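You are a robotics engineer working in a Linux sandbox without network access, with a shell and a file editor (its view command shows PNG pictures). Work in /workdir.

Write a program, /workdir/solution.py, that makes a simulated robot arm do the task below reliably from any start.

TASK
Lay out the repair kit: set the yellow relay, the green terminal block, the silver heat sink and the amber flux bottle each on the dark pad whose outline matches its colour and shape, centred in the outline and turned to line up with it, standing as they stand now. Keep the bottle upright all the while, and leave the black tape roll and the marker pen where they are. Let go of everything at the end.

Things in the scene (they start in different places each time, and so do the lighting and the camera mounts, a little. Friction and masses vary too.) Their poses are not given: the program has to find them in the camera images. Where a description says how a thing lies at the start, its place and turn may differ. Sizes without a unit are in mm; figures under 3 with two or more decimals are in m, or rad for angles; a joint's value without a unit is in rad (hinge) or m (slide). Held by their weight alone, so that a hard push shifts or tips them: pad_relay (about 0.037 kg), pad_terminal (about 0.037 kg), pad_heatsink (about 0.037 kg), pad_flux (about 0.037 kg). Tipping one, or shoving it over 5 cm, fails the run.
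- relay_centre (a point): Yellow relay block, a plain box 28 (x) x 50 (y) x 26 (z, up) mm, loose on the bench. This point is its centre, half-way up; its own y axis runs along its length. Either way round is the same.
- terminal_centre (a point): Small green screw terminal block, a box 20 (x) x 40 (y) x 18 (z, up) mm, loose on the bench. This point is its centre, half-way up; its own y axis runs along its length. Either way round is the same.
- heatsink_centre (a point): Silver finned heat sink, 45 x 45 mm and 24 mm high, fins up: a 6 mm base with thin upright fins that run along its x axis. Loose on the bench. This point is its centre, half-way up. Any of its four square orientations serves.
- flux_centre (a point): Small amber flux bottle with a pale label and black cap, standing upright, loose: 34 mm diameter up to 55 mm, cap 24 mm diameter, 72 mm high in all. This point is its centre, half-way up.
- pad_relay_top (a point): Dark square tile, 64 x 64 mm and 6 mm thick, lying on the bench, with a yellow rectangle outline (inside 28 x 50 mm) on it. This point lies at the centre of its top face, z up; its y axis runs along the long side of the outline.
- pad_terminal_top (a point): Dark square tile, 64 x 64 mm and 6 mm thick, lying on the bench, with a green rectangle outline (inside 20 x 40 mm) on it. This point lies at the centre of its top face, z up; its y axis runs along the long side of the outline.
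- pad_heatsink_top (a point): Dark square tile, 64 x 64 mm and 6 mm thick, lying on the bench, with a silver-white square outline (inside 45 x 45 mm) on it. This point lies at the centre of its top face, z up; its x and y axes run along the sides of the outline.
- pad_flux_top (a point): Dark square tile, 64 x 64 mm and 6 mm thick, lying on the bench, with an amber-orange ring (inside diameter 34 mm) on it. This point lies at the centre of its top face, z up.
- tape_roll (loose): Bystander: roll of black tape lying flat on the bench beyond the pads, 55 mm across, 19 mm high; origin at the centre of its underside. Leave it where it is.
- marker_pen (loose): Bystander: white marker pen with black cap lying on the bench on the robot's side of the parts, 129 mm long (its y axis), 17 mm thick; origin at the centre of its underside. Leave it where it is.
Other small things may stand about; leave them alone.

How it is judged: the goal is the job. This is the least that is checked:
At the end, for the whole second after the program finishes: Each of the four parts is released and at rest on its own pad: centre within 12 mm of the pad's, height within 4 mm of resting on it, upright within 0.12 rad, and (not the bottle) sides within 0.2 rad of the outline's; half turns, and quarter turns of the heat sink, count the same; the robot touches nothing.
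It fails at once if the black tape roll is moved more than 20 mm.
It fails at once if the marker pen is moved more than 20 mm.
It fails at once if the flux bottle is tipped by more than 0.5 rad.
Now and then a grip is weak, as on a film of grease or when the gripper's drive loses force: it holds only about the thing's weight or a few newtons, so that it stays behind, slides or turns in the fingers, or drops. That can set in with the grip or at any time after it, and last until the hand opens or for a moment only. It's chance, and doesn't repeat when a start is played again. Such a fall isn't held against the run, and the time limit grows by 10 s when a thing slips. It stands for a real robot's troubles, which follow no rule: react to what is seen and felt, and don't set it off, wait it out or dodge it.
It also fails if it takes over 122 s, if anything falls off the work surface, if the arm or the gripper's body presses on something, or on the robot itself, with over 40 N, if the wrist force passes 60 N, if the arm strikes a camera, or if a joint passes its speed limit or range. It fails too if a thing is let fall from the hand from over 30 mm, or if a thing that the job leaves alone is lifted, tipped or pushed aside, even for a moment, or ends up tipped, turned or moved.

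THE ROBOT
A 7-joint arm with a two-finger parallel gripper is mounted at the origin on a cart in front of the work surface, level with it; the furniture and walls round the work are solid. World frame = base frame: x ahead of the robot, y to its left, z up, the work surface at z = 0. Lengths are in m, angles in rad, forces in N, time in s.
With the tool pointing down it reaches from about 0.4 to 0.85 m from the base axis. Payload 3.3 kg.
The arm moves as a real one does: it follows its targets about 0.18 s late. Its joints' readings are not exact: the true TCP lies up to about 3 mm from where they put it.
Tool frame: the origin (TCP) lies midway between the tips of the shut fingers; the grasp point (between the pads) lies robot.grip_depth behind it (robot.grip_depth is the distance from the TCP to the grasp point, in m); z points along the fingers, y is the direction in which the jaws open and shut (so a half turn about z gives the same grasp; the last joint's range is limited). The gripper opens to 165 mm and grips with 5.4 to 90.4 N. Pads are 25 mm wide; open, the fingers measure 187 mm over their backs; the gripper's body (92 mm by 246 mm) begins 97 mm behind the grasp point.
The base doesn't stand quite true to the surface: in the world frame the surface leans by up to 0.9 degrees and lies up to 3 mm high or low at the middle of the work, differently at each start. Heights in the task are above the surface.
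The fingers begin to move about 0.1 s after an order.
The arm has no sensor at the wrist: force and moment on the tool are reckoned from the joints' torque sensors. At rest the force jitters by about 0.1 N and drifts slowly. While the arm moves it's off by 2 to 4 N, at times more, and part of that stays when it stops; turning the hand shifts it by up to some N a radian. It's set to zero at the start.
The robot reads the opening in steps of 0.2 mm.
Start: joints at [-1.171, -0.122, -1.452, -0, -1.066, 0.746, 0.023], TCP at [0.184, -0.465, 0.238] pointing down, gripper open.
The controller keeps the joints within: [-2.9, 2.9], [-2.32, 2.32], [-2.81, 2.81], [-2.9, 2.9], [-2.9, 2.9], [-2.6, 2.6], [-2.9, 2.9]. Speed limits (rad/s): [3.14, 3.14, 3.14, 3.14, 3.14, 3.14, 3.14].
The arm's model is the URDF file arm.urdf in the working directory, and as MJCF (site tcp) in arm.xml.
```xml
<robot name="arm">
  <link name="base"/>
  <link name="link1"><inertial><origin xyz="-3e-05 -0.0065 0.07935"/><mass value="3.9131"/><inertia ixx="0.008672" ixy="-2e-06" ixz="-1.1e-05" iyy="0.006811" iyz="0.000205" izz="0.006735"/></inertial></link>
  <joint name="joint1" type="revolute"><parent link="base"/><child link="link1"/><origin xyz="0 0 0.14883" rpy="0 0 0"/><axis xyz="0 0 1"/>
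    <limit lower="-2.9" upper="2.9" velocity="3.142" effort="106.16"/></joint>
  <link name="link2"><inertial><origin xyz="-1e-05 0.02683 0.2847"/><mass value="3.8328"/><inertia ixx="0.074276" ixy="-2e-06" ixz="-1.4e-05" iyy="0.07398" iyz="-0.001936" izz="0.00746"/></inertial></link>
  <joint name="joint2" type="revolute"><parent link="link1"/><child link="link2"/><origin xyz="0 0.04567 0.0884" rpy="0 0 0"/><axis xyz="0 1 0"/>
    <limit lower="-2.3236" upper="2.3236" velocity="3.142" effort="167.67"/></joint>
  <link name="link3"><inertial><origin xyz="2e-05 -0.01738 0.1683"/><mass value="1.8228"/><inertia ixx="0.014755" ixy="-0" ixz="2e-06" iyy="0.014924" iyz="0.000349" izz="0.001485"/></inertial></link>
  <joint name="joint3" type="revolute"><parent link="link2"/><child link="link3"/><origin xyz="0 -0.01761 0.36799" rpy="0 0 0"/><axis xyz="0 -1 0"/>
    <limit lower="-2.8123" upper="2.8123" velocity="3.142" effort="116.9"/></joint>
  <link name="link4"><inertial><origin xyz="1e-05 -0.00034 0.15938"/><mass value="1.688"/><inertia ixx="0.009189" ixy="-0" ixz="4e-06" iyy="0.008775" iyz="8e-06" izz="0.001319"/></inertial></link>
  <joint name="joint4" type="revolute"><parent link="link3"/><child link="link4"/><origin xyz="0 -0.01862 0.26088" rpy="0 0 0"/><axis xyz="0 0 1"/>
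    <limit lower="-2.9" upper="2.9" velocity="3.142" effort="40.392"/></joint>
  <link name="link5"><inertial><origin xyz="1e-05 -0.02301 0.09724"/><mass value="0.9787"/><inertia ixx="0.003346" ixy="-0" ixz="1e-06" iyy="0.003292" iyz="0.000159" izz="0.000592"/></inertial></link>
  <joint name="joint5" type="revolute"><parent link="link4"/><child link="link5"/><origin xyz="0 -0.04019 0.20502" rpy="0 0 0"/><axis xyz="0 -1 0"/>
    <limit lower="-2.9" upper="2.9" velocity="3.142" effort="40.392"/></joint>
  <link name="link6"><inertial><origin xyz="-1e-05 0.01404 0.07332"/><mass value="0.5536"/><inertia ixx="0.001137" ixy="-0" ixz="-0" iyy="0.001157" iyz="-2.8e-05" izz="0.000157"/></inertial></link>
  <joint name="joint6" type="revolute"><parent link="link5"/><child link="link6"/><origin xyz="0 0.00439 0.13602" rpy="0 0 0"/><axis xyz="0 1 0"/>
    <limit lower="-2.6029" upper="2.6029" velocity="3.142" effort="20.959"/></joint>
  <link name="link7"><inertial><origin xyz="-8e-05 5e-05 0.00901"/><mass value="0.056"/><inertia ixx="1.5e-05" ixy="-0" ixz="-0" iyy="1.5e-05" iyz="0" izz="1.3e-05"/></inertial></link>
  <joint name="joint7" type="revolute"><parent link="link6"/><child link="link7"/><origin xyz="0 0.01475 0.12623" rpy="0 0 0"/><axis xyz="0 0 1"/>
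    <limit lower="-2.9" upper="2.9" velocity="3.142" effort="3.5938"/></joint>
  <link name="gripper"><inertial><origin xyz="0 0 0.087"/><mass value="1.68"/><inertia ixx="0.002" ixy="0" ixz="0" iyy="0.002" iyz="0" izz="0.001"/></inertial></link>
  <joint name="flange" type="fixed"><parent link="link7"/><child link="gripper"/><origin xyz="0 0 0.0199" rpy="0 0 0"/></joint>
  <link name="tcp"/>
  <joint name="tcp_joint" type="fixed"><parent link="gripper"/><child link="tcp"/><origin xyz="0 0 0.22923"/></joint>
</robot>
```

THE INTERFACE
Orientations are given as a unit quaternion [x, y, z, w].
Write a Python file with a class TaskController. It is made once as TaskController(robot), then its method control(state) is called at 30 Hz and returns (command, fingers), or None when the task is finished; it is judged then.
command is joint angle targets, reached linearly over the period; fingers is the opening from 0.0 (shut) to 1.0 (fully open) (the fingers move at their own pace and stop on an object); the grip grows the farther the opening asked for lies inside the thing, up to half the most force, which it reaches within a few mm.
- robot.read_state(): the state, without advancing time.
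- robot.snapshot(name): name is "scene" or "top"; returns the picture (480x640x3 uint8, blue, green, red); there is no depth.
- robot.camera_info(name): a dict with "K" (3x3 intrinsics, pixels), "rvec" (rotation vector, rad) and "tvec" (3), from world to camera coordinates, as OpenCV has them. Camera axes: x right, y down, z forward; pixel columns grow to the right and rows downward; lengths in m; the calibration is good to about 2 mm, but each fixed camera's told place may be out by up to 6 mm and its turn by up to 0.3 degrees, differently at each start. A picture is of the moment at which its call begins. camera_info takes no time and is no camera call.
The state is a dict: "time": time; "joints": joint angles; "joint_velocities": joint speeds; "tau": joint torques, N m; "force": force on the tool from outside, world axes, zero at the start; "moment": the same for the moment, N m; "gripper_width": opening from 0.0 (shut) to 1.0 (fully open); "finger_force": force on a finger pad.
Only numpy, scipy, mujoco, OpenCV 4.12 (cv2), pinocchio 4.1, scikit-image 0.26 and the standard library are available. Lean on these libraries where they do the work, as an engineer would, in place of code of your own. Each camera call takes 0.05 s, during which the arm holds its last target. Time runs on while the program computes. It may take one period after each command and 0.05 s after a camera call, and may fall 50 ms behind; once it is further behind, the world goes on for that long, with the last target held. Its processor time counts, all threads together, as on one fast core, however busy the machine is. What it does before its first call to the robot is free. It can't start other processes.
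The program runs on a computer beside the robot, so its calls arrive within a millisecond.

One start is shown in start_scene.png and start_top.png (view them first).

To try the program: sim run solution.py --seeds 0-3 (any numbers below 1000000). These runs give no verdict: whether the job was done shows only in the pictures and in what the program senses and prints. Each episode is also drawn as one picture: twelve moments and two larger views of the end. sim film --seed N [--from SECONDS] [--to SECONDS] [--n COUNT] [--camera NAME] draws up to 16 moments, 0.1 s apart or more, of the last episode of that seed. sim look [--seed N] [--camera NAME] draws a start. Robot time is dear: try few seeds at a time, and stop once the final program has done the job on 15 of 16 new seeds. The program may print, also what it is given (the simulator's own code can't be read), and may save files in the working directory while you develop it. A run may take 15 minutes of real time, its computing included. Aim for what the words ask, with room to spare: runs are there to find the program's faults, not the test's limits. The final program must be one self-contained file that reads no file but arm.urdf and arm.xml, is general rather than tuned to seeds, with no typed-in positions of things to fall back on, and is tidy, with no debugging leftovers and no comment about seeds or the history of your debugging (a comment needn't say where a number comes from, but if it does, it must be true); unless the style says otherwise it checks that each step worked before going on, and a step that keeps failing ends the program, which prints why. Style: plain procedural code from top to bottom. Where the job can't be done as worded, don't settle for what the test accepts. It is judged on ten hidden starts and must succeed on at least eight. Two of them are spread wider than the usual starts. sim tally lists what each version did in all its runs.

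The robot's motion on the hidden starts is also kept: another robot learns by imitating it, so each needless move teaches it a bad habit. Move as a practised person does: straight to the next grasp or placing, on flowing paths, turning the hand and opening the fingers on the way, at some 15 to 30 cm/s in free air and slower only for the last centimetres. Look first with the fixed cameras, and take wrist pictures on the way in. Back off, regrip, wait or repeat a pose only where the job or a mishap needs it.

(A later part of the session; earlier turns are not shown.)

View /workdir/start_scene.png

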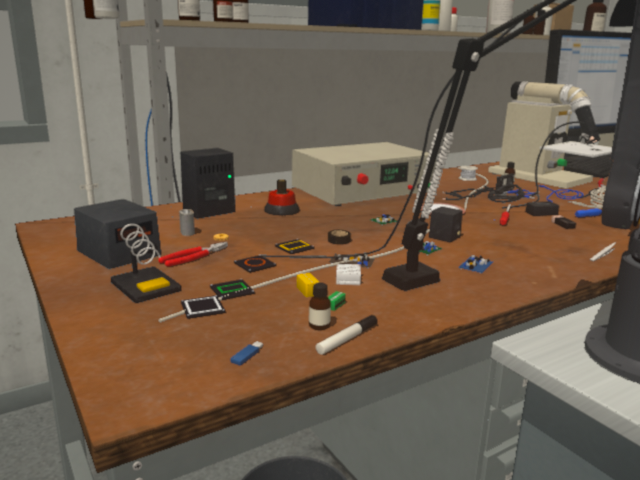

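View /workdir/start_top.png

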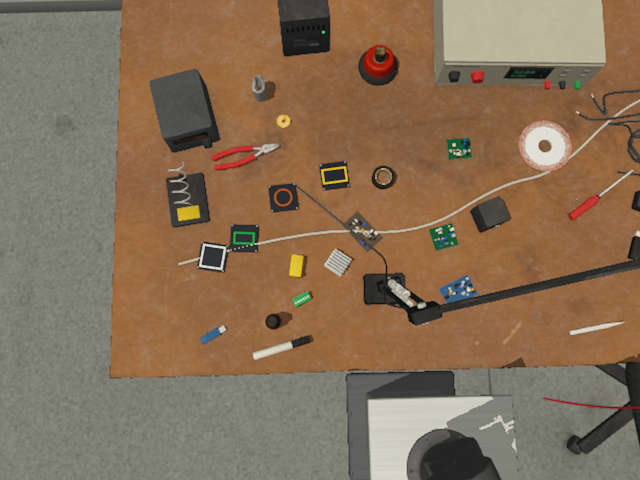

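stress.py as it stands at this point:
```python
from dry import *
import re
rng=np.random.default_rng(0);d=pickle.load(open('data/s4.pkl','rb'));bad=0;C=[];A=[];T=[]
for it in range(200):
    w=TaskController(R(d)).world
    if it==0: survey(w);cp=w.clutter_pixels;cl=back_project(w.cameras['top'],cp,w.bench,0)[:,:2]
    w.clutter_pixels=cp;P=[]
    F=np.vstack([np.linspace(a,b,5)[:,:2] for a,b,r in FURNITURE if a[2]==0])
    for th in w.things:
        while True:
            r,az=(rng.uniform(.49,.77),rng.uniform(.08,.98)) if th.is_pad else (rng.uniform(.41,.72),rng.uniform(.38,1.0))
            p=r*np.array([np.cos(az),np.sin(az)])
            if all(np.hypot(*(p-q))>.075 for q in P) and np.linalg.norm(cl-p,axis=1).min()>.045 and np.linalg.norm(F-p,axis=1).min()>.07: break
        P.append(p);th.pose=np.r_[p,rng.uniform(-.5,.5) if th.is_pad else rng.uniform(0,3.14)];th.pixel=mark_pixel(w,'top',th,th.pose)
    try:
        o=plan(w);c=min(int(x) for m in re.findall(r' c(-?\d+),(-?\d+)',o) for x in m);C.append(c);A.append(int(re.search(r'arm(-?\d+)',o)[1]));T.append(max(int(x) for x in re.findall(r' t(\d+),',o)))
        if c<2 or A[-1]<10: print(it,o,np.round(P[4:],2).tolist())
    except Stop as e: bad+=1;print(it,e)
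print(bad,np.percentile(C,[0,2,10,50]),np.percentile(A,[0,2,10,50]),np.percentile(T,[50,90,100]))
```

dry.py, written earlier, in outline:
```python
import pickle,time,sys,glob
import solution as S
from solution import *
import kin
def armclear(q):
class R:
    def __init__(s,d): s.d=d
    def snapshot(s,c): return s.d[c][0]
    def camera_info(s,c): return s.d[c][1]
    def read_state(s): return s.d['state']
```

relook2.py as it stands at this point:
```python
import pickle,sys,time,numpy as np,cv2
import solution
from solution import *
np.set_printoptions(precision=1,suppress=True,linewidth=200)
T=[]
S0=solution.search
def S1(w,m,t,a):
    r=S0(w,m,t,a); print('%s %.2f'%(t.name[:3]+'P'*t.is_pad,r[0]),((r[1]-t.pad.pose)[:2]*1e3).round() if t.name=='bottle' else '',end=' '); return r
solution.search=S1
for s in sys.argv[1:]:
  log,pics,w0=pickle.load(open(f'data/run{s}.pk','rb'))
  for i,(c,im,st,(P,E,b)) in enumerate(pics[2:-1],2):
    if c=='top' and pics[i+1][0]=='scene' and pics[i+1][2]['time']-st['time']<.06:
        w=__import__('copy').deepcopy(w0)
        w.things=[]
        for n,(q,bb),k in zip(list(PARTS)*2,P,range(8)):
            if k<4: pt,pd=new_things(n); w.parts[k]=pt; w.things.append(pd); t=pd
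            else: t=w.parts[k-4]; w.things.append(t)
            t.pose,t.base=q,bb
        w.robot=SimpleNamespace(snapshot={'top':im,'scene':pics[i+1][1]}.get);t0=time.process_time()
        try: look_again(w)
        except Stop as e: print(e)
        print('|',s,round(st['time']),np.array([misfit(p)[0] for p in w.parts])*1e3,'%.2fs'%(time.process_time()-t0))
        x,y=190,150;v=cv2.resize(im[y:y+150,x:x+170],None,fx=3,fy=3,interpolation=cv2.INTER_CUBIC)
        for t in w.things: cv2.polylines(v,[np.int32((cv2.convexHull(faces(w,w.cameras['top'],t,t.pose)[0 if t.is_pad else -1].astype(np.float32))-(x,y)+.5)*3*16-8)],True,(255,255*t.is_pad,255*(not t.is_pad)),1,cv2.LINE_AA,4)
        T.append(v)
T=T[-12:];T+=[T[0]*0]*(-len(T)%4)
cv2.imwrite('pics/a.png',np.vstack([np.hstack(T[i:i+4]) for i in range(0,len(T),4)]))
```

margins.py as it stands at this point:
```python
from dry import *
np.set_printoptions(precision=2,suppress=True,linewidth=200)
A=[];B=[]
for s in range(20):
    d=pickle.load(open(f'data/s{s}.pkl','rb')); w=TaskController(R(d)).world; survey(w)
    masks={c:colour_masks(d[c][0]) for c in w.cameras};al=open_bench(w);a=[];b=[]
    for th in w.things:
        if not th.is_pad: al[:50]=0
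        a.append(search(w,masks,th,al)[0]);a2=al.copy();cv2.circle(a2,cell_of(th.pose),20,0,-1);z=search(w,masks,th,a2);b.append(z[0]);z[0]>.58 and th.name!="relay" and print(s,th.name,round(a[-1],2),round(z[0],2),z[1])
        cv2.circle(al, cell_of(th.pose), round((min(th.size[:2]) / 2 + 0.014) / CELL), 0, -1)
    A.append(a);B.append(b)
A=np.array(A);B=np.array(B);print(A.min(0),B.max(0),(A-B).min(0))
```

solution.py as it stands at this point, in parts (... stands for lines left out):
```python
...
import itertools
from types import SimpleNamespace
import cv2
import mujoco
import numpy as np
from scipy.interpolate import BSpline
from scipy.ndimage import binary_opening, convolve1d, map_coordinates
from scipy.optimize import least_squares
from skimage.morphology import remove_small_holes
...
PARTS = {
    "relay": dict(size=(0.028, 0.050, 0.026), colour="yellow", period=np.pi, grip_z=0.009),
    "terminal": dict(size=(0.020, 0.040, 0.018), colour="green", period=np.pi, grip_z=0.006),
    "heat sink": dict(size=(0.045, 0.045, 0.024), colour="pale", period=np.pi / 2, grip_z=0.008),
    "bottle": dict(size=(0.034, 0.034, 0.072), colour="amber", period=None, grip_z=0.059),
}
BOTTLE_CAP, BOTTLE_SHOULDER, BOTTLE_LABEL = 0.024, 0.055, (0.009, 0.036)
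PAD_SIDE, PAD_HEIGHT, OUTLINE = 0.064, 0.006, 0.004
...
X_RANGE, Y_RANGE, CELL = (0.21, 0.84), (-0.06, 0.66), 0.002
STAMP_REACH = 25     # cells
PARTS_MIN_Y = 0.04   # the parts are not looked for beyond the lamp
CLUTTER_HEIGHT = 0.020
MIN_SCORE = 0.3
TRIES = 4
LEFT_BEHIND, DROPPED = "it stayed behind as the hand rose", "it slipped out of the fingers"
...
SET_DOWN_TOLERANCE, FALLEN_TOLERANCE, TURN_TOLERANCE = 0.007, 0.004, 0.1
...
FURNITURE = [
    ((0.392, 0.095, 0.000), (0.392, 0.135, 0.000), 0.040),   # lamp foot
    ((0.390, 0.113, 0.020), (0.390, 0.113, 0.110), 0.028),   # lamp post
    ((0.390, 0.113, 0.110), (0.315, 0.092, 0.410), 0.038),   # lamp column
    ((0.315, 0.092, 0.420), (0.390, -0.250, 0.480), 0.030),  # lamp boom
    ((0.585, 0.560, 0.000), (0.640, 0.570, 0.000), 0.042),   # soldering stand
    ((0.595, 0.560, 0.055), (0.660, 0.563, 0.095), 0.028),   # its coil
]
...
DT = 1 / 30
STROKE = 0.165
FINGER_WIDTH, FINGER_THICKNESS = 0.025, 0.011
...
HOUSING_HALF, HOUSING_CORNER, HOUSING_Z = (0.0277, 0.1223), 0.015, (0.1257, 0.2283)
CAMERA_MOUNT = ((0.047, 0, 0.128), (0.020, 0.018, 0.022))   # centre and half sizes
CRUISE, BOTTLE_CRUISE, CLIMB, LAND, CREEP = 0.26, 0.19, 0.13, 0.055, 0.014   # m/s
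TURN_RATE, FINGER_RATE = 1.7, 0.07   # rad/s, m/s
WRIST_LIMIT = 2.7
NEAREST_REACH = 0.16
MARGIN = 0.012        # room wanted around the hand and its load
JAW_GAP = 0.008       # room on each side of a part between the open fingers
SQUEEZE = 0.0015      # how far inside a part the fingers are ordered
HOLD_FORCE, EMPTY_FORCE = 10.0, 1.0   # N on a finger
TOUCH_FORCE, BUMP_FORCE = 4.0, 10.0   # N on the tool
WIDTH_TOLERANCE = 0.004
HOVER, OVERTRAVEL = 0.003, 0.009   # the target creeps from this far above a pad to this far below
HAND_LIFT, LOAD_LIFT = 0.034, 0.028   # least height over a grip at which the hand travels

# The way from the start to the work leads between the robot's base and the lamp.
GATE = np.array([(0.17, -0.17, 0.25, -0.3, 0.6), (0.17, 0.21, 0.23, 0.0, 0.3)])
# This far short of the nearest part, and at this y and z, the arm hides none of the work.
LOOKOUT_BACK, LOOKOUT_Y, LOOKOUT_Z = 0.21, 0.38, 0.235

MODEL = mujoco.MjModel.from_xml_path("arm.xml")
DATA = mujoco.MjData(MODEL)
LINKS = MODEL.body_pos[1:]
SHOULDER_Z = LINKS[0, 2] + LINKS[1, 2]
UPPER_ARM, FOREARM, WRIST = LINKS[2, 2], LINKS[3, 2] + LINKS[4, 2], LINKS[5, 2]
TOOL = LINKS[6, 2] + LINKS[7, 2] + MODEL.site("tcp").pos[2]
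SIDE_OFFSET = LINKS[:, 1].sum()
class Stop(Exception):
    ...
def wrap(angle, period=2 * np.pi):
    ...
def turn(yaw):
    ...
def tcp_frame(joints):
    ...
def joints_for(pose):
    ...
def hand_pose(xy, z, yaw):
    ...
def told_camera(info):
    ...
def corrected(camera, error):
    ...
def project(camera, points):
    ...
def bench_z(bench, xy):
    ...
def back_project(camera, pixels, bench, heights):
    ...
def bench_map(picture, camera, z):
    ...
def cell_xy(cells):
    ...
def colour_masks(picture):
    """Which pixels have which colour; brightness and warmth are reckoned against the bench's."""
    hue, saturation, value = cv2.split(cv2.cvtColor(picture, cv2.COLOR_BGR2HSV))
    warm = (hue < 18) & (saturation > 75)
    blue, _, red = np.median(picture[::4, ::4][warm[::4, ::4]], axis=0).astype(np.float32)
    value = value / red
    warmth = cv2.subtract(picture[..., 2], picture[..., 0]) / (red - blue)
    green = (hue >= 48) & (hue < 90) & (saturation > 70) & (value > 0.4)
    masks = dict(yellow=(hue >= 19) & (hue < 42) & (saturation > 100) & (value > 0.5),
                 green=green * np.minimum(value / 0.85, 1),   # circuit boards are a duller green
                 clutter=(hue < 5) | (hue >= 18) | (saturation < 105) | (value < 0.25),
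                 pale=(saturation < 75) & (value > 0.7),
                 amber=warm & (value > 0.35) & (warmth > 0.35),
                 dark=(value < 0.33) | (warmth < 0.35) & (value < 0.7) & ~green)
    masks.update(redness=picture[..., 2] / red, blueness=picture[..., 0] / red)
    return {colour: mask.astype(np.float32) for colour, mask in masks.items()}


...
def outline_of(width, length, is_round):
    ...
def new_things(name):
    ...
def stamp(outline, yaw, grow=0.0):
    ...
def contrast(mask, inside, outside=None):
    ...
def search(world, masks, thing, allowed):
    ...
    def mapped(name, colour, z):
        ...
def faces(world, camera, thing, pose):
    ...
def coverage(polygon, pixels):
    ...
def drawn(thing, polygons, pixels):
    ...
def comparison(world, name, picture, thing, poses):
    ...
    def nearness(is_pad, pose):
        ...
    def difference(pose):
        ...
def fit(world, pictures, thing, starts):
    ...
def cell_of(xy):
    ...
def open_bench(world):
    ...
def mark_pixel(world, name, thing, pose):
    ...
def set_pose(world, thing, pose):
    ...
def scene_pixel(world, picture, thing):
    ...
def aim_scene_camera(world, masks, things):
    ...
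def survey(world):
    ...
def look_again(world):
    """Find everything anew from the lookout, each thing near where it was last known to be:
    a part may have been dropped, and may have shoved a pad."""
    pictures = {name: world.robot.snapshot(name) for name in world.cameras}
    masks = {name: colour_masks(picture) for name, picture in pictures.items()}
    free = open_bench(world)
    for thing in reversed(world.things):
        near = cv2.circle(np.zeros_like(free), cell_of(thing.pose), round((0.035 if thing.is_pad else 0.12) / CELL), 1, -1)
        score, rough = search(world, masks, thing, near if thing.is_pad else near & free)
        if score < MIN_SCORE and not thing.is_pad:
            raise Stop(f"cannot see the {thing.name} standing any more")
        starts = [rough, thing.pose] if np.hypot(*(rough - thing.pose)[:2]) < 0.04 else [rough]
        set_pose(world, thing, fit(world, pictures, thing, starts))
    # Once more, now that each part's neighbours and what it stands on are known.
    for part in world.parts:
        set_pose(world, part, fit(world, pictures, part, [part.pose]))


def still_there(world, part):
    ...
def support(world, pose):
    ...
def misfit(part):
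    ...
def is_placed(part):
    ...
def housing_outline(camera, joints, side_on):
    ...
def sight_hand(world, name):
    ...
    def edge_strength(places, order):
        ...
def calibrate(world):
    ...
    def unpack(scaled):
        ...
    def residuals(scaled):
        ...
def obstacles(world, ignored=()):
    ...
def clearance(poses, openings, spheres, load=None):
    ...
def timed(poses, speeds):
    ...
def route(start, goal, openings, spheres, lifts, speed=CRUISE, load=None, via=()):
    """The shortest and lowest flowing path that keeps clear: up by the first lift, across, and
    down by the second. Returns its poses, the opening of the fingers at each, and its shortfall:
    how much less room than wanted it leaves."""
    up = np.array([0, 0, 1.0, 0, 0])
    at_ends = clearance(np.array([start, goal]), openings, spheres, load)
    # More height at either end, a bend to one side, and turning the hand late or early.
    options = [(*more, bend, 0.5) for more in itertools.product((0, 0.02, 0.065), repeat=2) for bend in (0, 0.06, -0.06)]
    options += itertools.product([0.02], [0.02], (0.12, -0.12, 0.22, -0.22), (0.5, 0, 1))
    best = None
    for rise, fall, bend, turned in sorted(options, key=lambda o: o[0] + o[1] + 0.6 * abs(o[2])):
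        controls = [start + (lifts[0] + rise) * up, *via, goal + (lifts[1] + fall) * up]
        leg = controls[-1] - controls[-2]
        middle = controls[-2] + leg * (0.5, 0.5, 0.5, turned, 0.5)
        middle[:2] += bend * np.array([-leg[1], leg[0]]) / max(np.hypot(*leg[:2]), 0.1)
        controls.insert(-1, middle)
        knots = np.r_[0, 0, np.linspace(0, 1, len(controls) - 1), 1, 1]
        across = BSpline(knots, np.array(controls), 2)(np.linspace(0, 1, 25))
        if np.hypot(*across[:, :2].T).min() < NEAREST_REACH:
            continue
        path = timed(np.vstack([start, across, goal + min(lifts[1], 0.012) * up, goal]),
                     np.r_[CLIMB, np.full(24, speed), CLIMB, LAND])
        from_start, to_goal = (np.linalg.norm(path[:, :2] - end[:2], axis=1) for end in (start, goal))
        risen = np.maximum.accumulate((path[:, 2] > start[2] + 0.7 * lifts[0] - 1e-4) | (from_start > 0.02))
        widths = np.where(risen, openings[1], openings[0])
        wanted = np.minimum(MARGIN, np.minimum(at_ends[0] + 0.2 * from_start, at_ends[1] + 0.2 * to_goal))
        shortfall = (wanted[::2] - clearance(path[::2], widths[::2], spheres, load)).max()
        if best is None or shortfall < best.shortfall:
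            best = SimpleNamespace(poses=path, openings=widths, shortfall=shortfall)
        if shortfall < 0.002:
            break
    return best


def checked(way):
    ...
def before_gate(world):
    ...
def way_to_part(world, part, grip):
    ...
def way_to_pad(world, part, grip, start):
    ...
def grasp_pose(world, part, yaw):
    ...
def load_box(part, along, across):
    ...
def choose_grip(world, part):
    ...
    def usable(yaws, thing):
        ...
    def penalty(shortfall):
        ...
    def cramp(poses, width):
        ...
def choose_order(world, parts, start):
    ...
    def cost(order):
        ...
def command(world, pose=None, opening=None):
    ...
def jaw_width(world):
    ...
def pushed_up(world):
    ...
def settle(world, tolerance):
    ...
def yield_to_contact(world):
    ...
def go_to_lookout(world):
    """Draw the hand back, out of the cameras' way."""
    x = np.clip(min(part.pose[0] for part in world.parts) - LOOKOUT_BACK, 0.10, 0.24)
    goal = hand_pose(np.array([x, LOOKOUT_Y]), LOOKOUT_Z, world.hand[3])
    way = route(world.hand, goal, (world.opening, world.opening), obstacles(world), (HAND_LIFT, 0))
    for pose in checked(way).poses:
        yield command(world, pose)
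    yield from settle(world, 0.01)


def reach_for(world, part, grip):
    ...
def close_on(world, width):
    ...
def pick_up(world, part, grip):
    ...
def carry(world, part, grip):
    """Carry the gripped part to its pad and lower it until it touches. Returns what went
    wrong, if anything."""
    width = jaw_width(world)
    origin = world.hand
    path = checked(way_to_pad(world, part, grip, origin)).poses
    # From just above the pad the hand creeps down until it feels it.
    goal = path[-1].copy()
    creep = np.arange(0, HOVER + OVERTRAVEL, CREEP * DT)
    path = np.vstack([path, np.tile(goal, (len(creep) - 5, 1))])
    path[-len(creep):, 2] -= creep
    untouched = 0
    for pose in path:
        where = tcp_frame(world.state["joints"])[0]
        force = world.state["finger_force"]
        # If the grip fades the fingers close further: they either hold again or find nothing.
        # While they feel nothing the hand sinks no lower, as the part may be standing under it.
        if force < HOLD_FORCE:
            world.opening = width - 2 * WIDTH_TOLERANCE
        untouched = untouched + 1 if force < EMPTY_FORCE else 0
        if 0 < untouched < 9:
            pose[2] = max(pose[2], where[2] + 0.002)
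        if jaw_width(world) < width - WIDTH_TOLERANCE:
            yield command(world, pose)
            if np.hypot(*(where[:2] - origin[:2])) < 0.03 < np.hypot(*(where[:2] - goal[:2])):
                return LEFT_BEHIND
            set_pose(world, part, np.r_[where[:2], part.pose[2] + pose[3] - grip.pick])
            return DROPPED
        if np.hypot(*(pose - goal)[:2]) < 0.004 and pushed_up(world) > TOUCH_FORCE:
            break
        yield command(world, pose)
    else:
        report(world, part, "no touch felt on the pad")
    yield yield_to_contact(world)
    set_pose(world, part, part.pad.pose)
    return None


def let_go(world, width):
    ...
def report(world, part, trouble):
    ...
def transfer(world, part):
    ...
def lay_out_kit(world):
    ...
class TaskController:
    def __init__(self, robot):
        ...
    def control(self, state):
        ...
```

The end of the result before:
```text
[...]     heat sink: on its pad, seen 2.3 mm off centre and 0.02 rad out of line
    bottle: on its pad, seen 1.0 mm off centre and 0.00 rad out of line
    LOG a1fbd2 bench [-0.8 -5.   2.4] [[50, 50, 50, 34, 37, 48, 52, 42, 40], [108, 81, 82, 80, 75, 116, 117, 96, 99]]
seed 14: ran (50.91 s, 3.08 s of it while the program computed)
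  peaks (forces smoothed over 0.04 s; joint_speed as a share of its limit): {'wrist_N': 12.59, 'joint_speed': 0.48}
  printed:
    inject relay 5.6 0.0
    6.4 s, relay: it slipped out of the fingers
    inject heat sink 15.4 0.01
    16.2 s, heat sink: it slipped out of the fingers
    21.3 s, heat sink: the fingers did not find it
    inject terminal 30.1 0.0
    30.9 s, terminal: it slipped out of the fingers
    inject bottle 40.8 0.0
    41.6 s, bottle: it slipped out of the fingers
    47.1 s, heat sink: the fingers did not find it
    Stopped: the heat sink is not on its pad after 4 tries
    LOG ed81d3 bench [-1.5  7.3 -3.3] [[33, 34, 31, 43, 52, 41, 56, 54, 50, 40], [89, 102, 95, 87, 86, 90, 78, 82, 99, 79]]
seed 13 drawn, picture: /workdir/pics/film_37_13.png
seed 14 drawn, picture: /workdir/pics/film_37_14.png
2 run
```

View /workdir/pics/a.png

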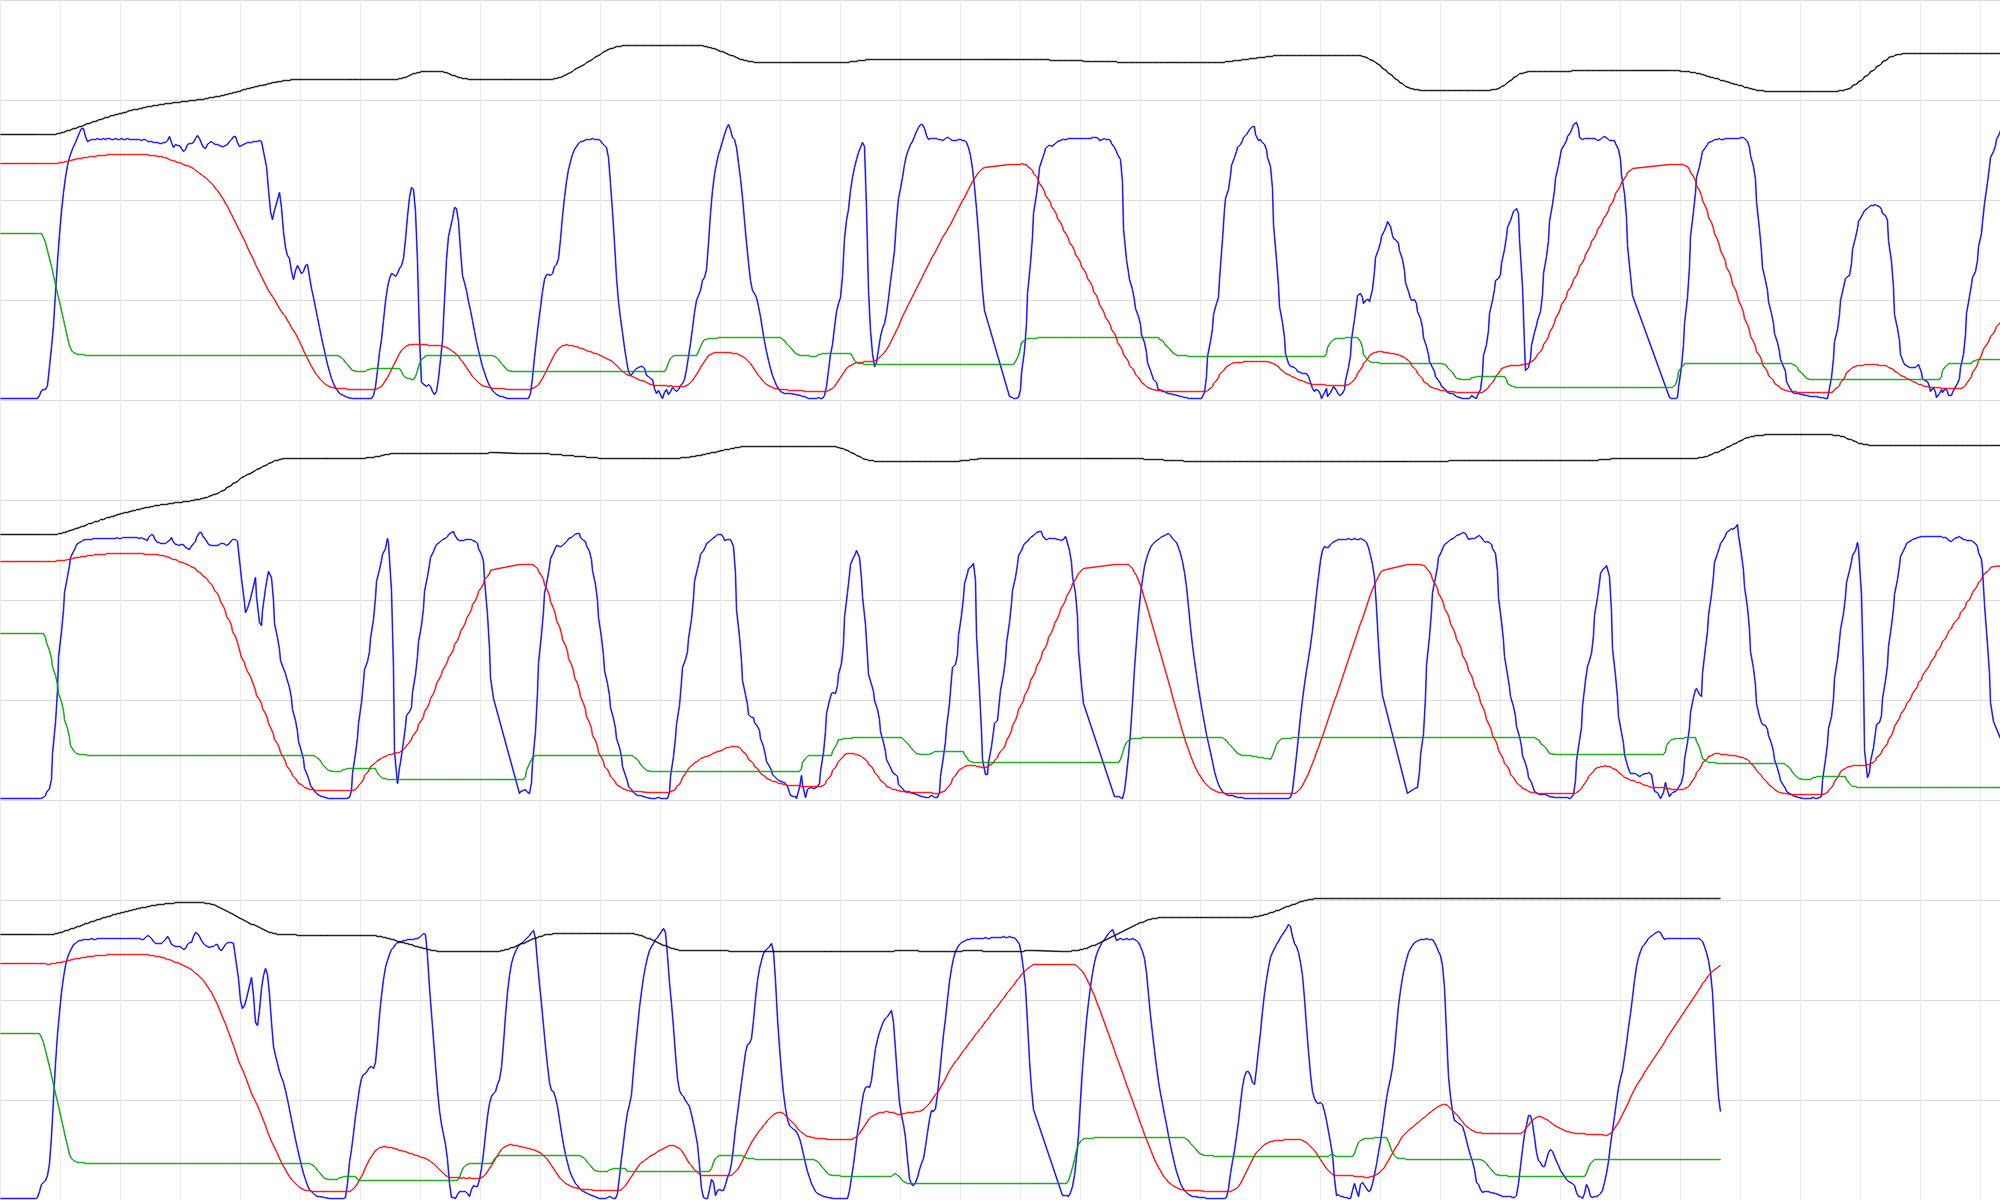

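```bash
cd /workdir; sed -i 's/x,y=190,150;v=cv2.resize(im\[y:y+150,x:x+170\]/x,y=190,150;v=cv2.resize(im[y:y+240,x:x+190]/' relook2.py; OMP_NUM_THREADS=1 python3 relook2.py 14
```

View /workdir/pics/a.png

```text
bot 0.80 [-199.  189.] hea 1.00  ter 0.70  rel 0.94  botP 0.82  heaP 0.75  terP 0.77  relP 0.70  | 14 8 [229.2 127.5  98.9 272.2] 0.38s
bot 0.80 [-199.  189.] hea 0.67  ter 0.70  rel 0.90  botP 0.82  heaP 0.71  terP 0.77  relP 0.19  | 14 18 [  2.2 127.5 150.2 272.2] 0.42s
bot 0.80 [-199.  190.] hea 1.00  ter 0.70  rel 0.90  botP 0.82  heaP 0.75  terP 0.77  relP 0.19  | 14 23 [  2.2 127.5  98.6 272.2] 0.36s
bot 0.80 [-198.  189.] hea 0.79  ter 0.71  rel 0.91  botP 0.82  heaP 0.20  terP 0.77  relP 0.18  | 14 33 [  2.  128.1   2.  272.2] 0.40s
bot 0.80 [-198.  189.] hea 0.78  ter 0.66  rel 0.91  botP 0.82  heaP 0.23  terP 0.55  relP 0.18  | 14 44 [  2.    0.7  93.5 272.4] 0.85s
bot 0.80 [-198.  189.] hea 0.76  ter 0.66  rel 0.90  botP 0.82  heaP 0.22  terP 0.55  relP 0.19  | 14 49 [  2.2   0.7  20.2 272.4] 0.53s
```

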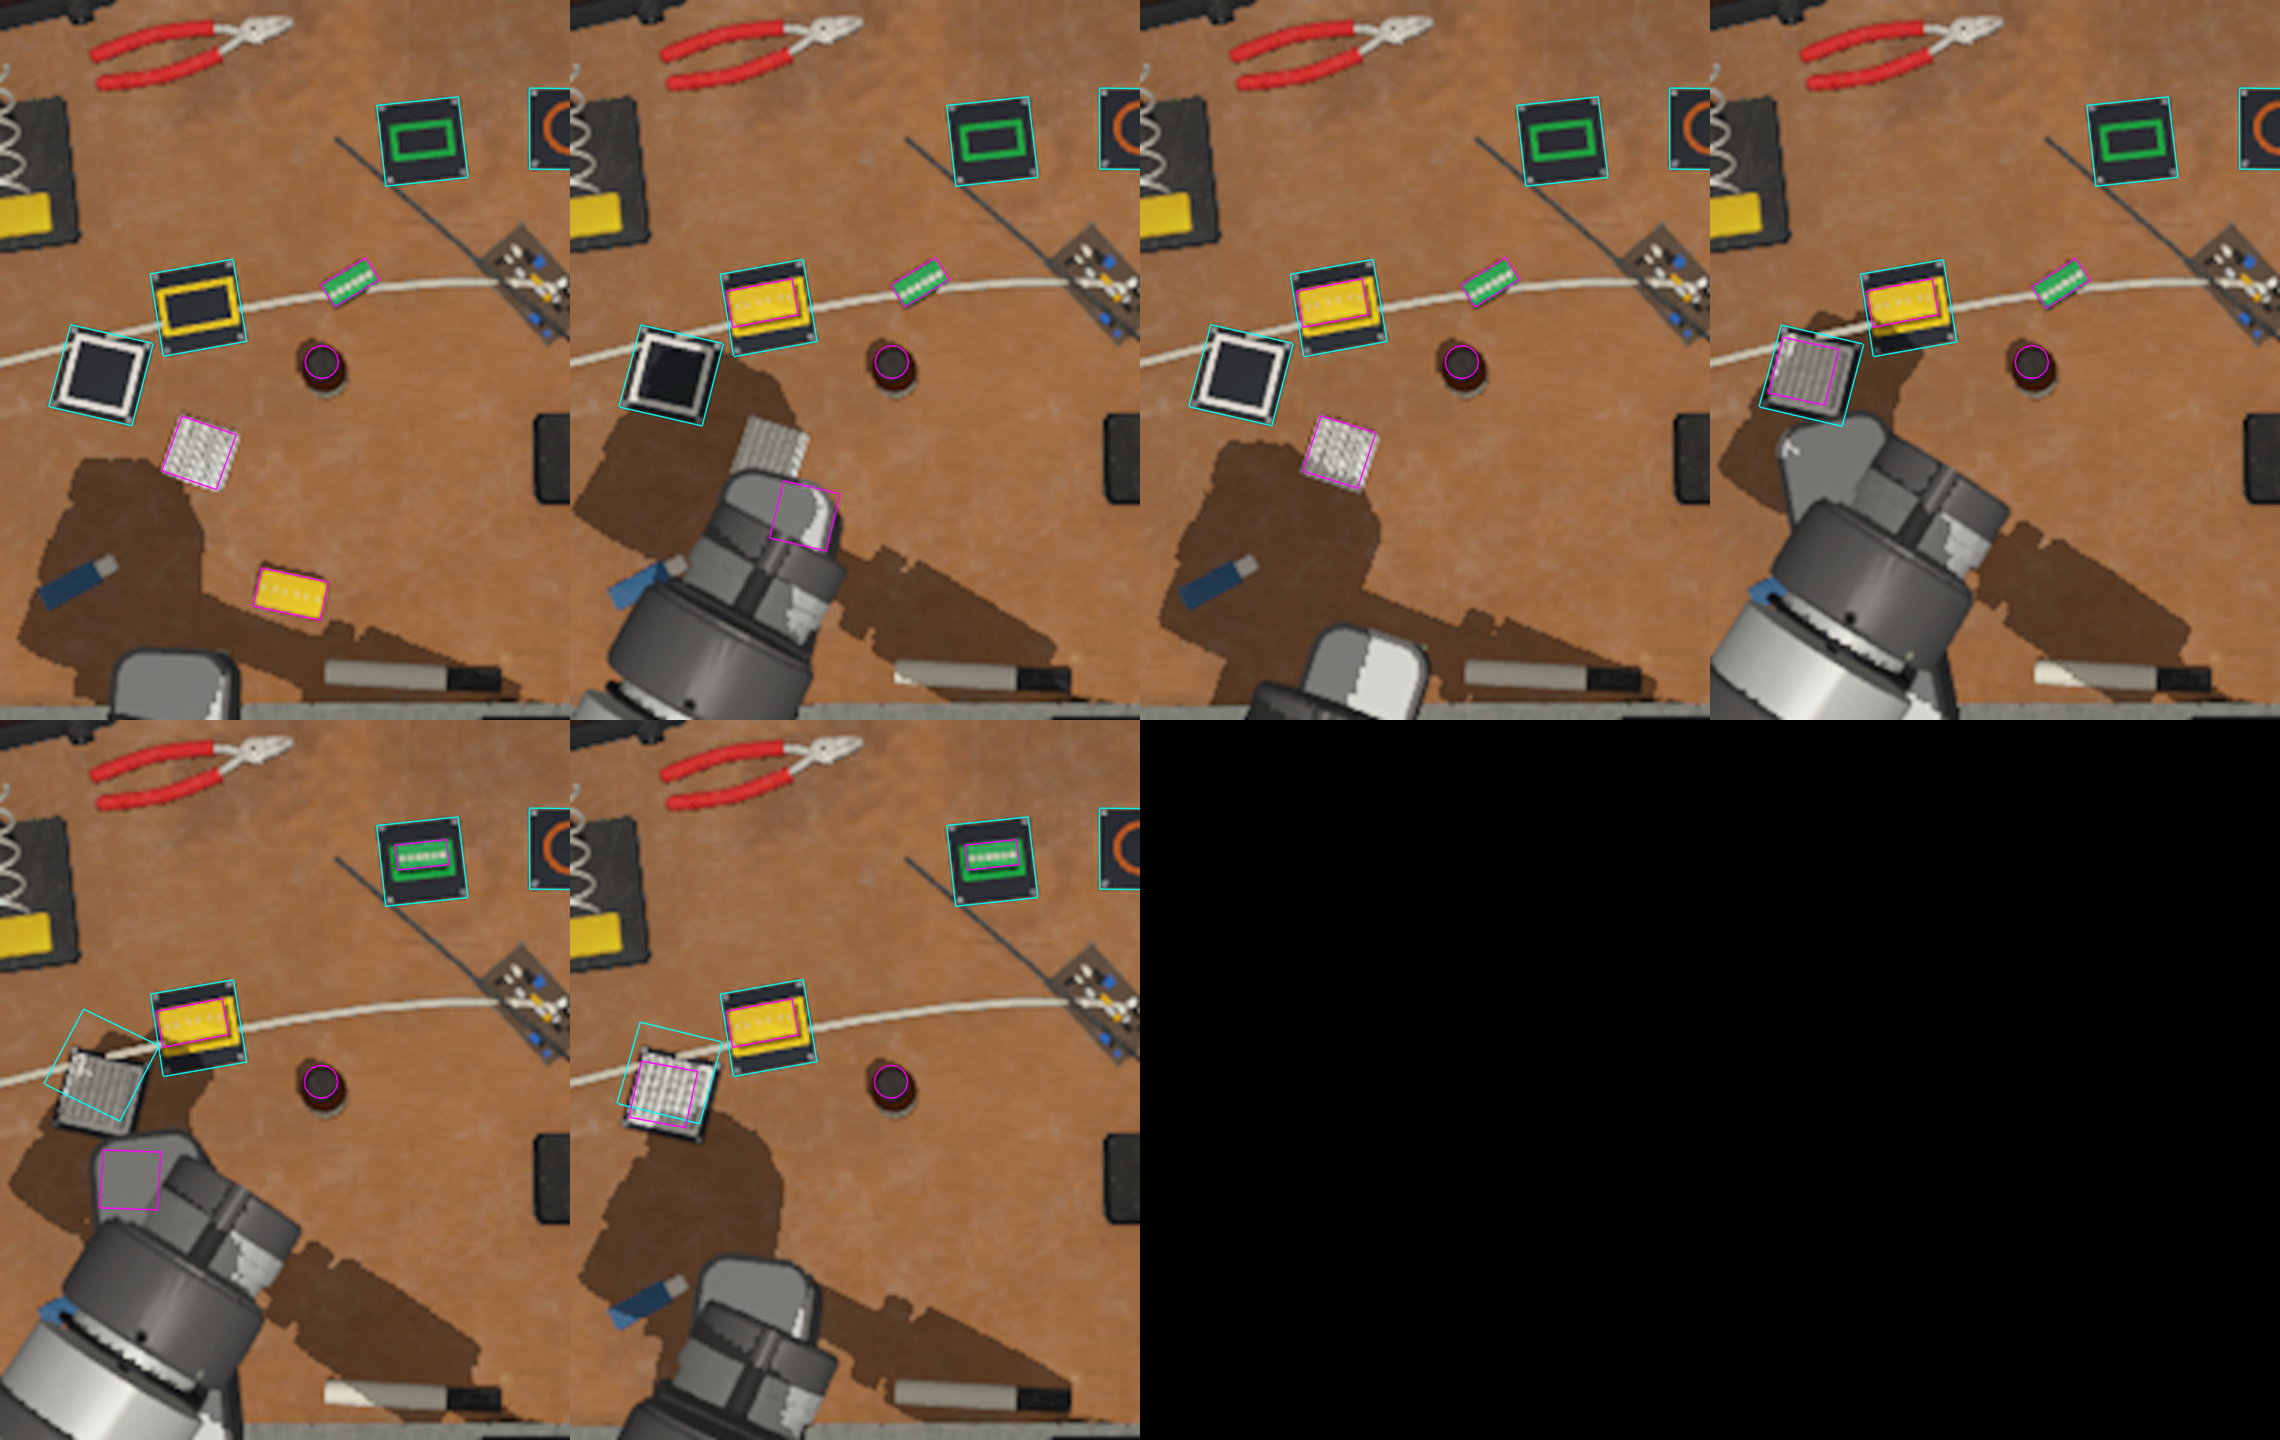

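```bash
cd /workdir; python3 - <<'E'
s=open('solution.py').read()
def rep(a,b):
    global s
    assert s.count(a)==1,(s.count(a),a)
    s=s.replace(a,b)
rep("""# This far short of the nearest part, and at this y and z, the arm hides none of the work.
LOOKOUT_BACK, LOOKOUT_Y, LOOKOUT_Z = 0.21, 0.38, 0.235""","""# With the hand here, the arm hides none of the work from either camera.
LOOKOUT_XY, LOOKOUT_Z = np.array([0.11, 0.36]), 0.22""")
rep("""    x = np.clip(min(part.pose[0] for part in world.parts) - LOOKOUT_BACK, 0.10, 0.24)
    goal = hand_pose(np.array([x, LOOKOUT_Y]), LOOKOUT_Z, world.hand[3])
""","""    swing = np.arctan2(LOOKOUT_XY[1], LOOKOUT_XY[0])
    goal = hand_pose(LOOKOUT_XY, LOOKOUT_Z, np.clip(world.hand[3], swing - WRIST_LIMIT, swing + WRIST_LIMIT))
""")
rep("""        if np.hypot(*across[:, :2].T).min() < NEAREST_REACH:
            continue
""","")
rep("""        if best is None or shortfall < best.shortfall:""","""        wrist = np.abs(np.arctan2(path[:, 1], path[:, 0]) - path[:, 3]).max()
        if wrist > WRIST_LIMIT + 0.15 or np.hypot(path[:, 0], path[:, 1]).min() < NEAREST_REACH:
            shortfall = 1.0
        if best is None or shortfall < best.shortfall:""")
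rep("pale=(saturation < 75) & (value > 0.7),","pale=(saturation < 75) * np.clip((value - 0.5) / 0.2, 0, 1),   # in the arm's shadow too")
a=s.index('        near = cv2.circle'); b=s.index('        set_pose(world, thing, fit(world, pictures, thing, starts))')
s=s[:a]+'''        astray = not thing.is_pad and thing.tries > 0 and not thing.set_down
        near = cv2.circle(np.zeros_like(free), cell_of(thing.pose), round((0.12 if astray else 0.035) / CELL), 1, -1)
        score, rough = search(world, masks, thing, near & free if astray else near)
        starts = [rough, thing.pose] if np.hypot(*(rough - thing.pose)[:2]) < 0.04 else [rough]
        if score < MIN_SCORE:
            if not thing.is_pad:
                raise Stop(f"cannot see the {thing.name} standing any more")
            starts = [thing.pose]   # its part covers it
'''+s[b:]
rep("    untouched = 0\n","    untouched, last_felt = 0, origin\n")
rep("        untouched = untouched + 1 if force < EMPTY_FORCE else 0\n","""        untouched = untouched + 1 if force < EMPTY_FORCE else 0
        if untouched == 0:
            last_felt = where
""")
rep("""            if np.hypot(*(where[:2] - origin[:2])) < 0.03 < np.hypot(*(where[:2] - goal[:2])):""","""            if np.hypot(*(last_felt[:2] - origin[:2])) < 0.006:""")
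rep("np.r_[where[:2], part.pose[2] + pose[3] - grip.pick]","np.r_[last_felt[:2], part.pose[2] + pose[3] - grip.pick]")
rep("# While they feel nothing","# While they feel nothing")
open('solution.py','w').write(s)
E
export OMP_NUM_THREADS=1; python3 margins.py; python3 stress.py | tail -3; sed -i 's/t.pose,t.base=q,bb$/t.pose,t.base=q,bb; t.tries=1; t.set_down=k>3 and misfit(t)[0]<.005/' relook2.py; python3 relook2.py 1 3 4 5 6 7 9 11 12 13 | cut -d']' -f2-;  bash devi.sh 14
```

```text
[0.65 0.73 0.57 0.75 0.94 0.62 0.86 0.73] [0.24 0.3  0.42 0.4  0.61 0.   0.48 0.56] [0.46 0.46 0.28 0.36 0.35 0.62 0.42 0.2 ]
139  | heat w45 y0.4>0.1 c2,1 h45 t71,2 | term w20 y-0.9>-1.3 c8,13 h28 t7,1 | rela w28 y0.7>1.2 c8,13 h28 t7,1 | bott w24 y1.2>1.2 c5,41 h28 t7,1 T17 arm46 qv2.0 [[0.43, 0.37], [0.37, 0.47], [0.43, 0.19], [0.59, 0.29]]
158  | rela w28 y-0.8>-1.5 c-2,-2 h48 t83,25 | term w20 y-0.7>-1.4 c8,14 h28 t7,1 | heat w45 y-1.3>-1.7 c8,31 h28 t7,1 | bott w24 y-1.7>-1.7 c5,22 h47 t10,4 T21 arm33 qv1.5 [[0.38, 0.21], [0.56, 0.43], [0.41, 0.41], [0.37, 0.54]]
0 [-7.  1.  5.  5.] [15.   21.96 33.   51.5 ] [ 12.  60. 171.]
 hea 0.88  ter 0.70  rel 0.79  botP 0.47  heaP 0.23  terP 0.56  relP 0.27  | 1 25 [3.8 1.  3.  2.7] 0.34s
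 hea 0.80  ter 0.68  rel 0.82  botP 0.50  heaP 0.14  terP 0.50  relP 0.27  | 3 22 [1.6 1.3 0.2 1.9] 0.29s
 hea 0.88  ter 0.72  rel 0.88  botP 0.50  heaP 0.13  terP 0.48  relP 0.23  | 4 25 [1.9 1.1 3.1 2. ] 0.31s
 hea 0.86  ter 0.69  rel 0.84  botP 0.44  heaP 0.15  terP 0.49  relP 0.18  | 5 24 [2.  0.2 5.5 2.4] 0.32s
 hea 0.86  ter 0.69  rel 0.84  botP 0.43  heaP 0.15  terP 0.49  relP 0.18  | 5 31 [2.  0.2 6.1 2.4] 0.30s
 hea 0.86  ter 0.69  rel 0.84  botP 0.44  heaP 0.15  terP 0.49  relP 0.19  | 5 38 [2.  0.2 5.4 2.4] 0.31s
 hea 0.73  ter 0.68  rel 0.94  botP 0.46  heaP 0.13  terP 0.55  relP 0.23  | 6 25 [1.4 0.6 2.5 4.6] 0.30s
 hea 0.75  ter 0.66  rel 0.88  botP 0.53  heaP 0.14  terP 0.62  relP 0.27  | 7 25 [1.  0.9 1.9 1.7] 0.27s
 hea 0.91  ter 0.73  rel 0.97  botP 0.79  heaP 0.65  terP 0.77  relP 0.68  | 9 9 [ 94.6 265.6 231.7 247.9] 0.41s
 hea 0.64  ter 0.56  rel 0.85  botP 0.52  heaP 0.14  terP 0.40  relP 0.23  | 9 31 [0.2 5.9 3.8 0.5] 0.33s
 hea 0.77  ter 0.71  rel 0.93  botP 0.55  heaP 0.20  terP 0.42  relP 0.23  | 11 24 [3.1 2.3 1.9 2.9] 0.31s
 hea 1.00  ter 0.67  rel 0.91  botP 0.41  heaP 0.67  terP 0.53  relP 0.15  | 12 17 [  1.1   1.4 217.1   9.1] 0.30s
 hea 0.78  ter 0.66  rel 0.90  botP 0.54  heaP 0.16  terP 0.53  relP 0.15  | 12 29 [1.1 1.4 1.7 0.9] 0.24s
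 hea 0.94  ter 0.68  rel 0.87  botP 0.78  heaP 0.66  terP 0.83  relP 0.23  | 13 16 [  0.9 145.2 233.3 356.4] 0.29s
 hea 0.72  ter 0.69  rel 0.87  botP 0.78  heaP 0.15  terP 0.83  relP 0.23  | 13 27 [  0.9 145.1   2.3 356.1] 0.29s
 hea 0.72  ter 0.68  rel 0.87  botP 0.78  heaP 0.15  terP 0.57  relP 0.23  | 13 37 [  0.9   1.1   2.3 355.8] 0.31s
 hea 0.72  ter 0.68  rel 0.87  botP 0.43  heaP 0.15  terP 0.57  relP 0.23  | 13 46 [0.9 1.1 2.3 1. ] 0.25s
seed 14: ran (36.7 s, 0.83 s of it while the program computed)
  peaks (forces smoothed over 0.04 s; joint_speed as a share of its limit): {'wrist_N': 9.31, 'joint_speed': 0.48}
  printed:
    inject relay 5.6 0.0
    6.6 s, relay: it stayed behind as the hand rose
    inject heat sink 12.8 0.01
    13.8 s, heat sink: it stayed behind as the hand rose
    inject terminal 19.4 0.0
    20.5 s, terminal: it stayed behind as the hand rose
    inject bottle 26.4 0.0
    27.4 s, bottle: it stayed behind as the hand rose
    relay: on its pad, seen 2.5 mm off centre and 0.01 rad out of line
    terminal: on its pad, seen 1.7 mm off centre and 0.01 rad out of line
    heat sink: on its pad, seen 1.5 mm off centre and 0.01 rad out of line
    bottle: on its pad, seen 0.9 mm off centre and 0.00 rad out of line
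    LOG ed81d3 bench [-1.3  6.9 -2.9] [[33, 34, 32, 40, 41, 57, 55, 48, 49], [89, 101, 102, 84, 86, 79, 81, 98, 100]]
seed 14 drawn, picture: /workdir/pics/film_38_14.png
1 run
```

```bash
cd /workdir; cat > cast.py <<'E'
from dry import *
rng=np.random.default_rng(0);bad=0;n=0;E=[]
for s in range(20):
    d=pickle.load(open(f'data/s{s}.pkl','rb')); w0=TaskController(R(d)).world; survey(w0)
    for k in range(5):
        e=dict(d)
        for c in ('top','scene'):
            g=rng.uniform(.6,1.3)*rng.uniform(.88,1.12,3); e[c]=(np.clip(d[c][0]*g+rng.normal(0,2,d[c][0].shape),0,255).astype(np.uint8),d[c][1])
            if c=='top': gt=g
        w=TaskController(R(e)).world;n+=1
        try:
            survey(w); er=[np.hypot(*(a.pose-b.pose)[:2]) for a,b in zip(w.things,w0.things)];E.append(max(er))
            if max(er)>.003: bad+=1;print(s,gt.round(2),np.round(er,3))
            if len(w.clutter_pixels)>2*len(w0.clutter_pixels): print(s,gt.round(2),'clutter',len(w.clutter_pixels))
        except Stop as x: bad+=1;print(s,gt.round(2),x)
print(bad,n,np.percentile(E,[50,90]))
E
OMP_NUM_THREADS=1 python3 cast.py; cat solution.py | sed -n 1,110p; awk 'length>120{print FILENAME": "FNR": "length}' solution.py; wc -l solution.py
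```

```text
0 [1.04 1.11 0.94] [0.    0.    0.    0.    0.164 0.    0.    0.   ]
0 [1.04 1.11 0.94] clutter 11074
2 [0.71 0.85 0.79] clutter 2044
2 [0.59 0.68 0.6 ] clutter 10943
4 [0.88 0.86 0.71] clutter 11082
4 [0.67 0.69 0.58] [0.    0.    0.    0.    0.149 0.    0.    0.   ]
4 [0.67 0.69 0.58] clutter 11065
6 [0.55 0.67 0.6 ] clutter 10965
8 [1.22 1.41 1.27] clutter 8941
9 [0.87 0.97 0.78] [0.    0.    0.281 0.169 0.17  0.    0.    0.   ]
9 [0.87 0.97 0.78] clutter 11111
9 [1.07 1.11 0.91] [0.    0.    0.264 0.    0.167 0.    0.    0.   ]
9 [1.07 1.11 0.91] clutter 11132
12 [0.7  0.6  0.58] [0.   0.   0.47 0.   0.   0.   0.   0.  ]
13 [0.85 0.86 0.77] clutter 5841
15 [0.78 0.77 0.67] clutter 7277
16 [0.94 1.09 0.96] [0.    0.    0.    0.    0.417 0.    0.    0.   ]
16 [0.94 1.09 0.96] clutter 11085
18 [0.76 0.74 0.63] clutter 8368
6 100 [5.22456766e-05 1.31931854e-04]
"""Lay out the repair kit: set four parts on their matching pads.

The parts and pads are found in the top picture. On the way in, both cameras are
calibrated against the robot's own hand, which also gives the height of the bench.
Each part is then gripped, carried low, set down by touch and checked by eye.

A hand pose is (x, y, z, yaw, lean): the TCP with the tool pointing down, the turn of
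the hand (the jaws close along y at yaw 0) and the angle of joint 6, which fixes the
arm's redundancy. A thing's pose is (x, y, yaw).
"""
import itertools
from types import SimpleNamespace

import cv2
import mujoco
import numpy as np
from scipy.interpolate import BSpline
from scipy.ndimage import binary_opening, convolve1d, map_coordinates
from scipy.optimize import least_squares
from skimage.morphology import remove_small_holes

cv2.setNumThreads(1)

# ---------------------------------------------------------------- the job

# grip_z: height of the fingertips above the part's underside. It is high enough that a
# part which slips falls clear of the fingers; the bottle hangs upright by its cap.
PARTS = {
    "relay": dict(size=(0.028, 0.050, 0.026), colour="yellow", period=np.pi, grip_z=0.009),
    "terminal": dict(size=(0.020, 0.040, 0.018), colour="green", period=np.pi, grip_z=0.006),
    "heat sink": dict(size=(0.045, 0.045, 0.024), colour="pale", period=np.pi / 2, grip_z=0.008),
    "bottle": dict(size=(0.034, 0.034, 0.072), colour="amber", period=None, grip_z=0.059),
}
BOTTLE_CAP, BOTTLE_SHOULDER, BOTTLE_LABEL = 0.024, 0.055, (0.009, 0.036)
PAD_SIDE, PAD_HEIGHT, OUTLINE = 0.064, 0.006, 0.004

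# The part of the bench that is searched, and the size of a cell of its map.
X_RANGE, Y_RANGE, CELL = (0.21, 0.84), (-0.06, 0.66), 0.002
STAMP_REACH = 25     # cells
PARTS_MIN_Y = 0.04   # the parts are not looked for beyond the lamp
CLUTTER_HEIGHT = 0.020
MIN_SCORE = 0.3
TRIES = 4
LEFT_BEHIND, DROPPED = "it stayed behind as the hand rose", "it slipped out of the fingers"
# A part seen further out than this is moved again. One that fell into place has only the
# cameras to vouch for it, so it must be seen closer to the middle than one that was set down.
SET_DOWN_TOLERANCE, FALLEN_TOLERANCE, TURN_TOLERANCE = 0.007, 0.004, 0.1

# Fixed furniture beside the work, as capsules (end, end, radius).
FURNITURE = [
    ((0.392, 0.095, 0.000), (0.392, 0.135, 0.000), 0.040),   # lamp foot
    ((0.390, 0.113, 0.020), (0.390, 0.113, 0.110), 0.028),   # lamp post
    ((0.390, 0.113, 0.110), (0.315, 0.092, 0.410), 0.038),   # lamp column
    ((0.315, 0.092, 0.420), (0.390, -0.250, 0.480), 0.030),  # lamp boom
    ((0.585, 0.560, 0.000), (0.640, 0.570, 0.000), 0.042),   # soldering stand
    ((0.595, 0.560, 0.055), (0.660, 0.563, 0.095), 0.028),   # its coil
]

# ---------------------------------------------------------------- the robot

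DT = 1 / 30
STROKE = 0.165
FINGER_WIDTH, FINGER_THICKNESS = 0.025, 0.011
# The hand's housing as the cameras see it: half sizes, corner radius, heights above the TCP.
HOUSING_HALF, HOUSING_CORNER, HOUSING_Z = (0.0277, 0.1223), 0.015, (0.1257, 0.2283)

CAMERA_MOUNT = ((0.047, 0, 0.128), (0.020, 0.018, 0.022))   # centre and half sizes

CRUISE, BOTTLE_CRUISE, CLIMB, LAND, CREEP = 0.26, 0.19, 0.13, 0.055, 0.014   # m/s
TURN_RATE, FINGER_RATE = 1.7, 0.07   # rad/s, m/s
WRIST_LIMIT = 2.7
NEAREST_REACH = 0.16
MARGIN = 0.012        # room wanted around the hand and its load
JAW_GAP = 0.008       # room on each side of a part between the open fingers
SQUEEZE = 0.0015      # how far inside a part the fingers are ordered
HOLD_FORCE, EMPTY_FORCE = 10.0, 1.0   # N on a finger
TOUCH_FORCE, BUMP_FORCE = 4.0, 10.0   # N on the tool
WIDTH_TOLERANCE = 0.004
HOVER, OVERTRAVEL = 0.003, 0.009   # the target creeps from this far above a pad to this far below
HAND_LIFT, LOAD_LIFT = 0.034, 0.028   # least height over a grip at which the hand travels

# The way from the start to the work leads between the robot's base and the lamp.
GATE = np.array([(0.17, -0.17, 0.25, -0.3, 0.6), (0.17, 0.21, 0.23, 0.0, 0.3)])
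# With the hand here, the arm hides none of the work from either camera.
LOOKOUT_XY, LOOKOUT_Z = np.array([0.11, 0.36]), 0.22

MODEL = mujoco.MjModel.from_xml_path("arm.xml")
DATA = mujoco.MjData(MODEL)
LINKS = MODEL.body_pos[1:]
SHOULDER_Z = LINKS[0, 2] + LINKS[1, 2]
UPPER_ARM, FOREARM, WRIST = LINKS[2, 2], LINKS[3, 2] + LINKS[4, 2], LINKS[5, 2]
TOOL = LINKS[6, 2] + LINKS[7, 2] + MODEL.site("tcp").pos[2]
SIDE_OFFSET = LINKS[:, 1].sum()


class Stop(Exception):
    """A step has failed for good."""


def wrap(angle, period=2 * np.pi):
    return (angle + period / 2) % period - period / 2


def turn(yaw):
    return np.array([[np.cos(yaw), -np.sin(yaw)], [np.sin(yaw), np.cos(yaw)]])


def tcp_frame(joints):
    DATA.qpos[:] = joints
    mujoco.mj_kinematics(MODEL, DATA)
solution.py: 222: 121
solution.py: 306: 123
solution.py: 602: 121
942 solution.py
```

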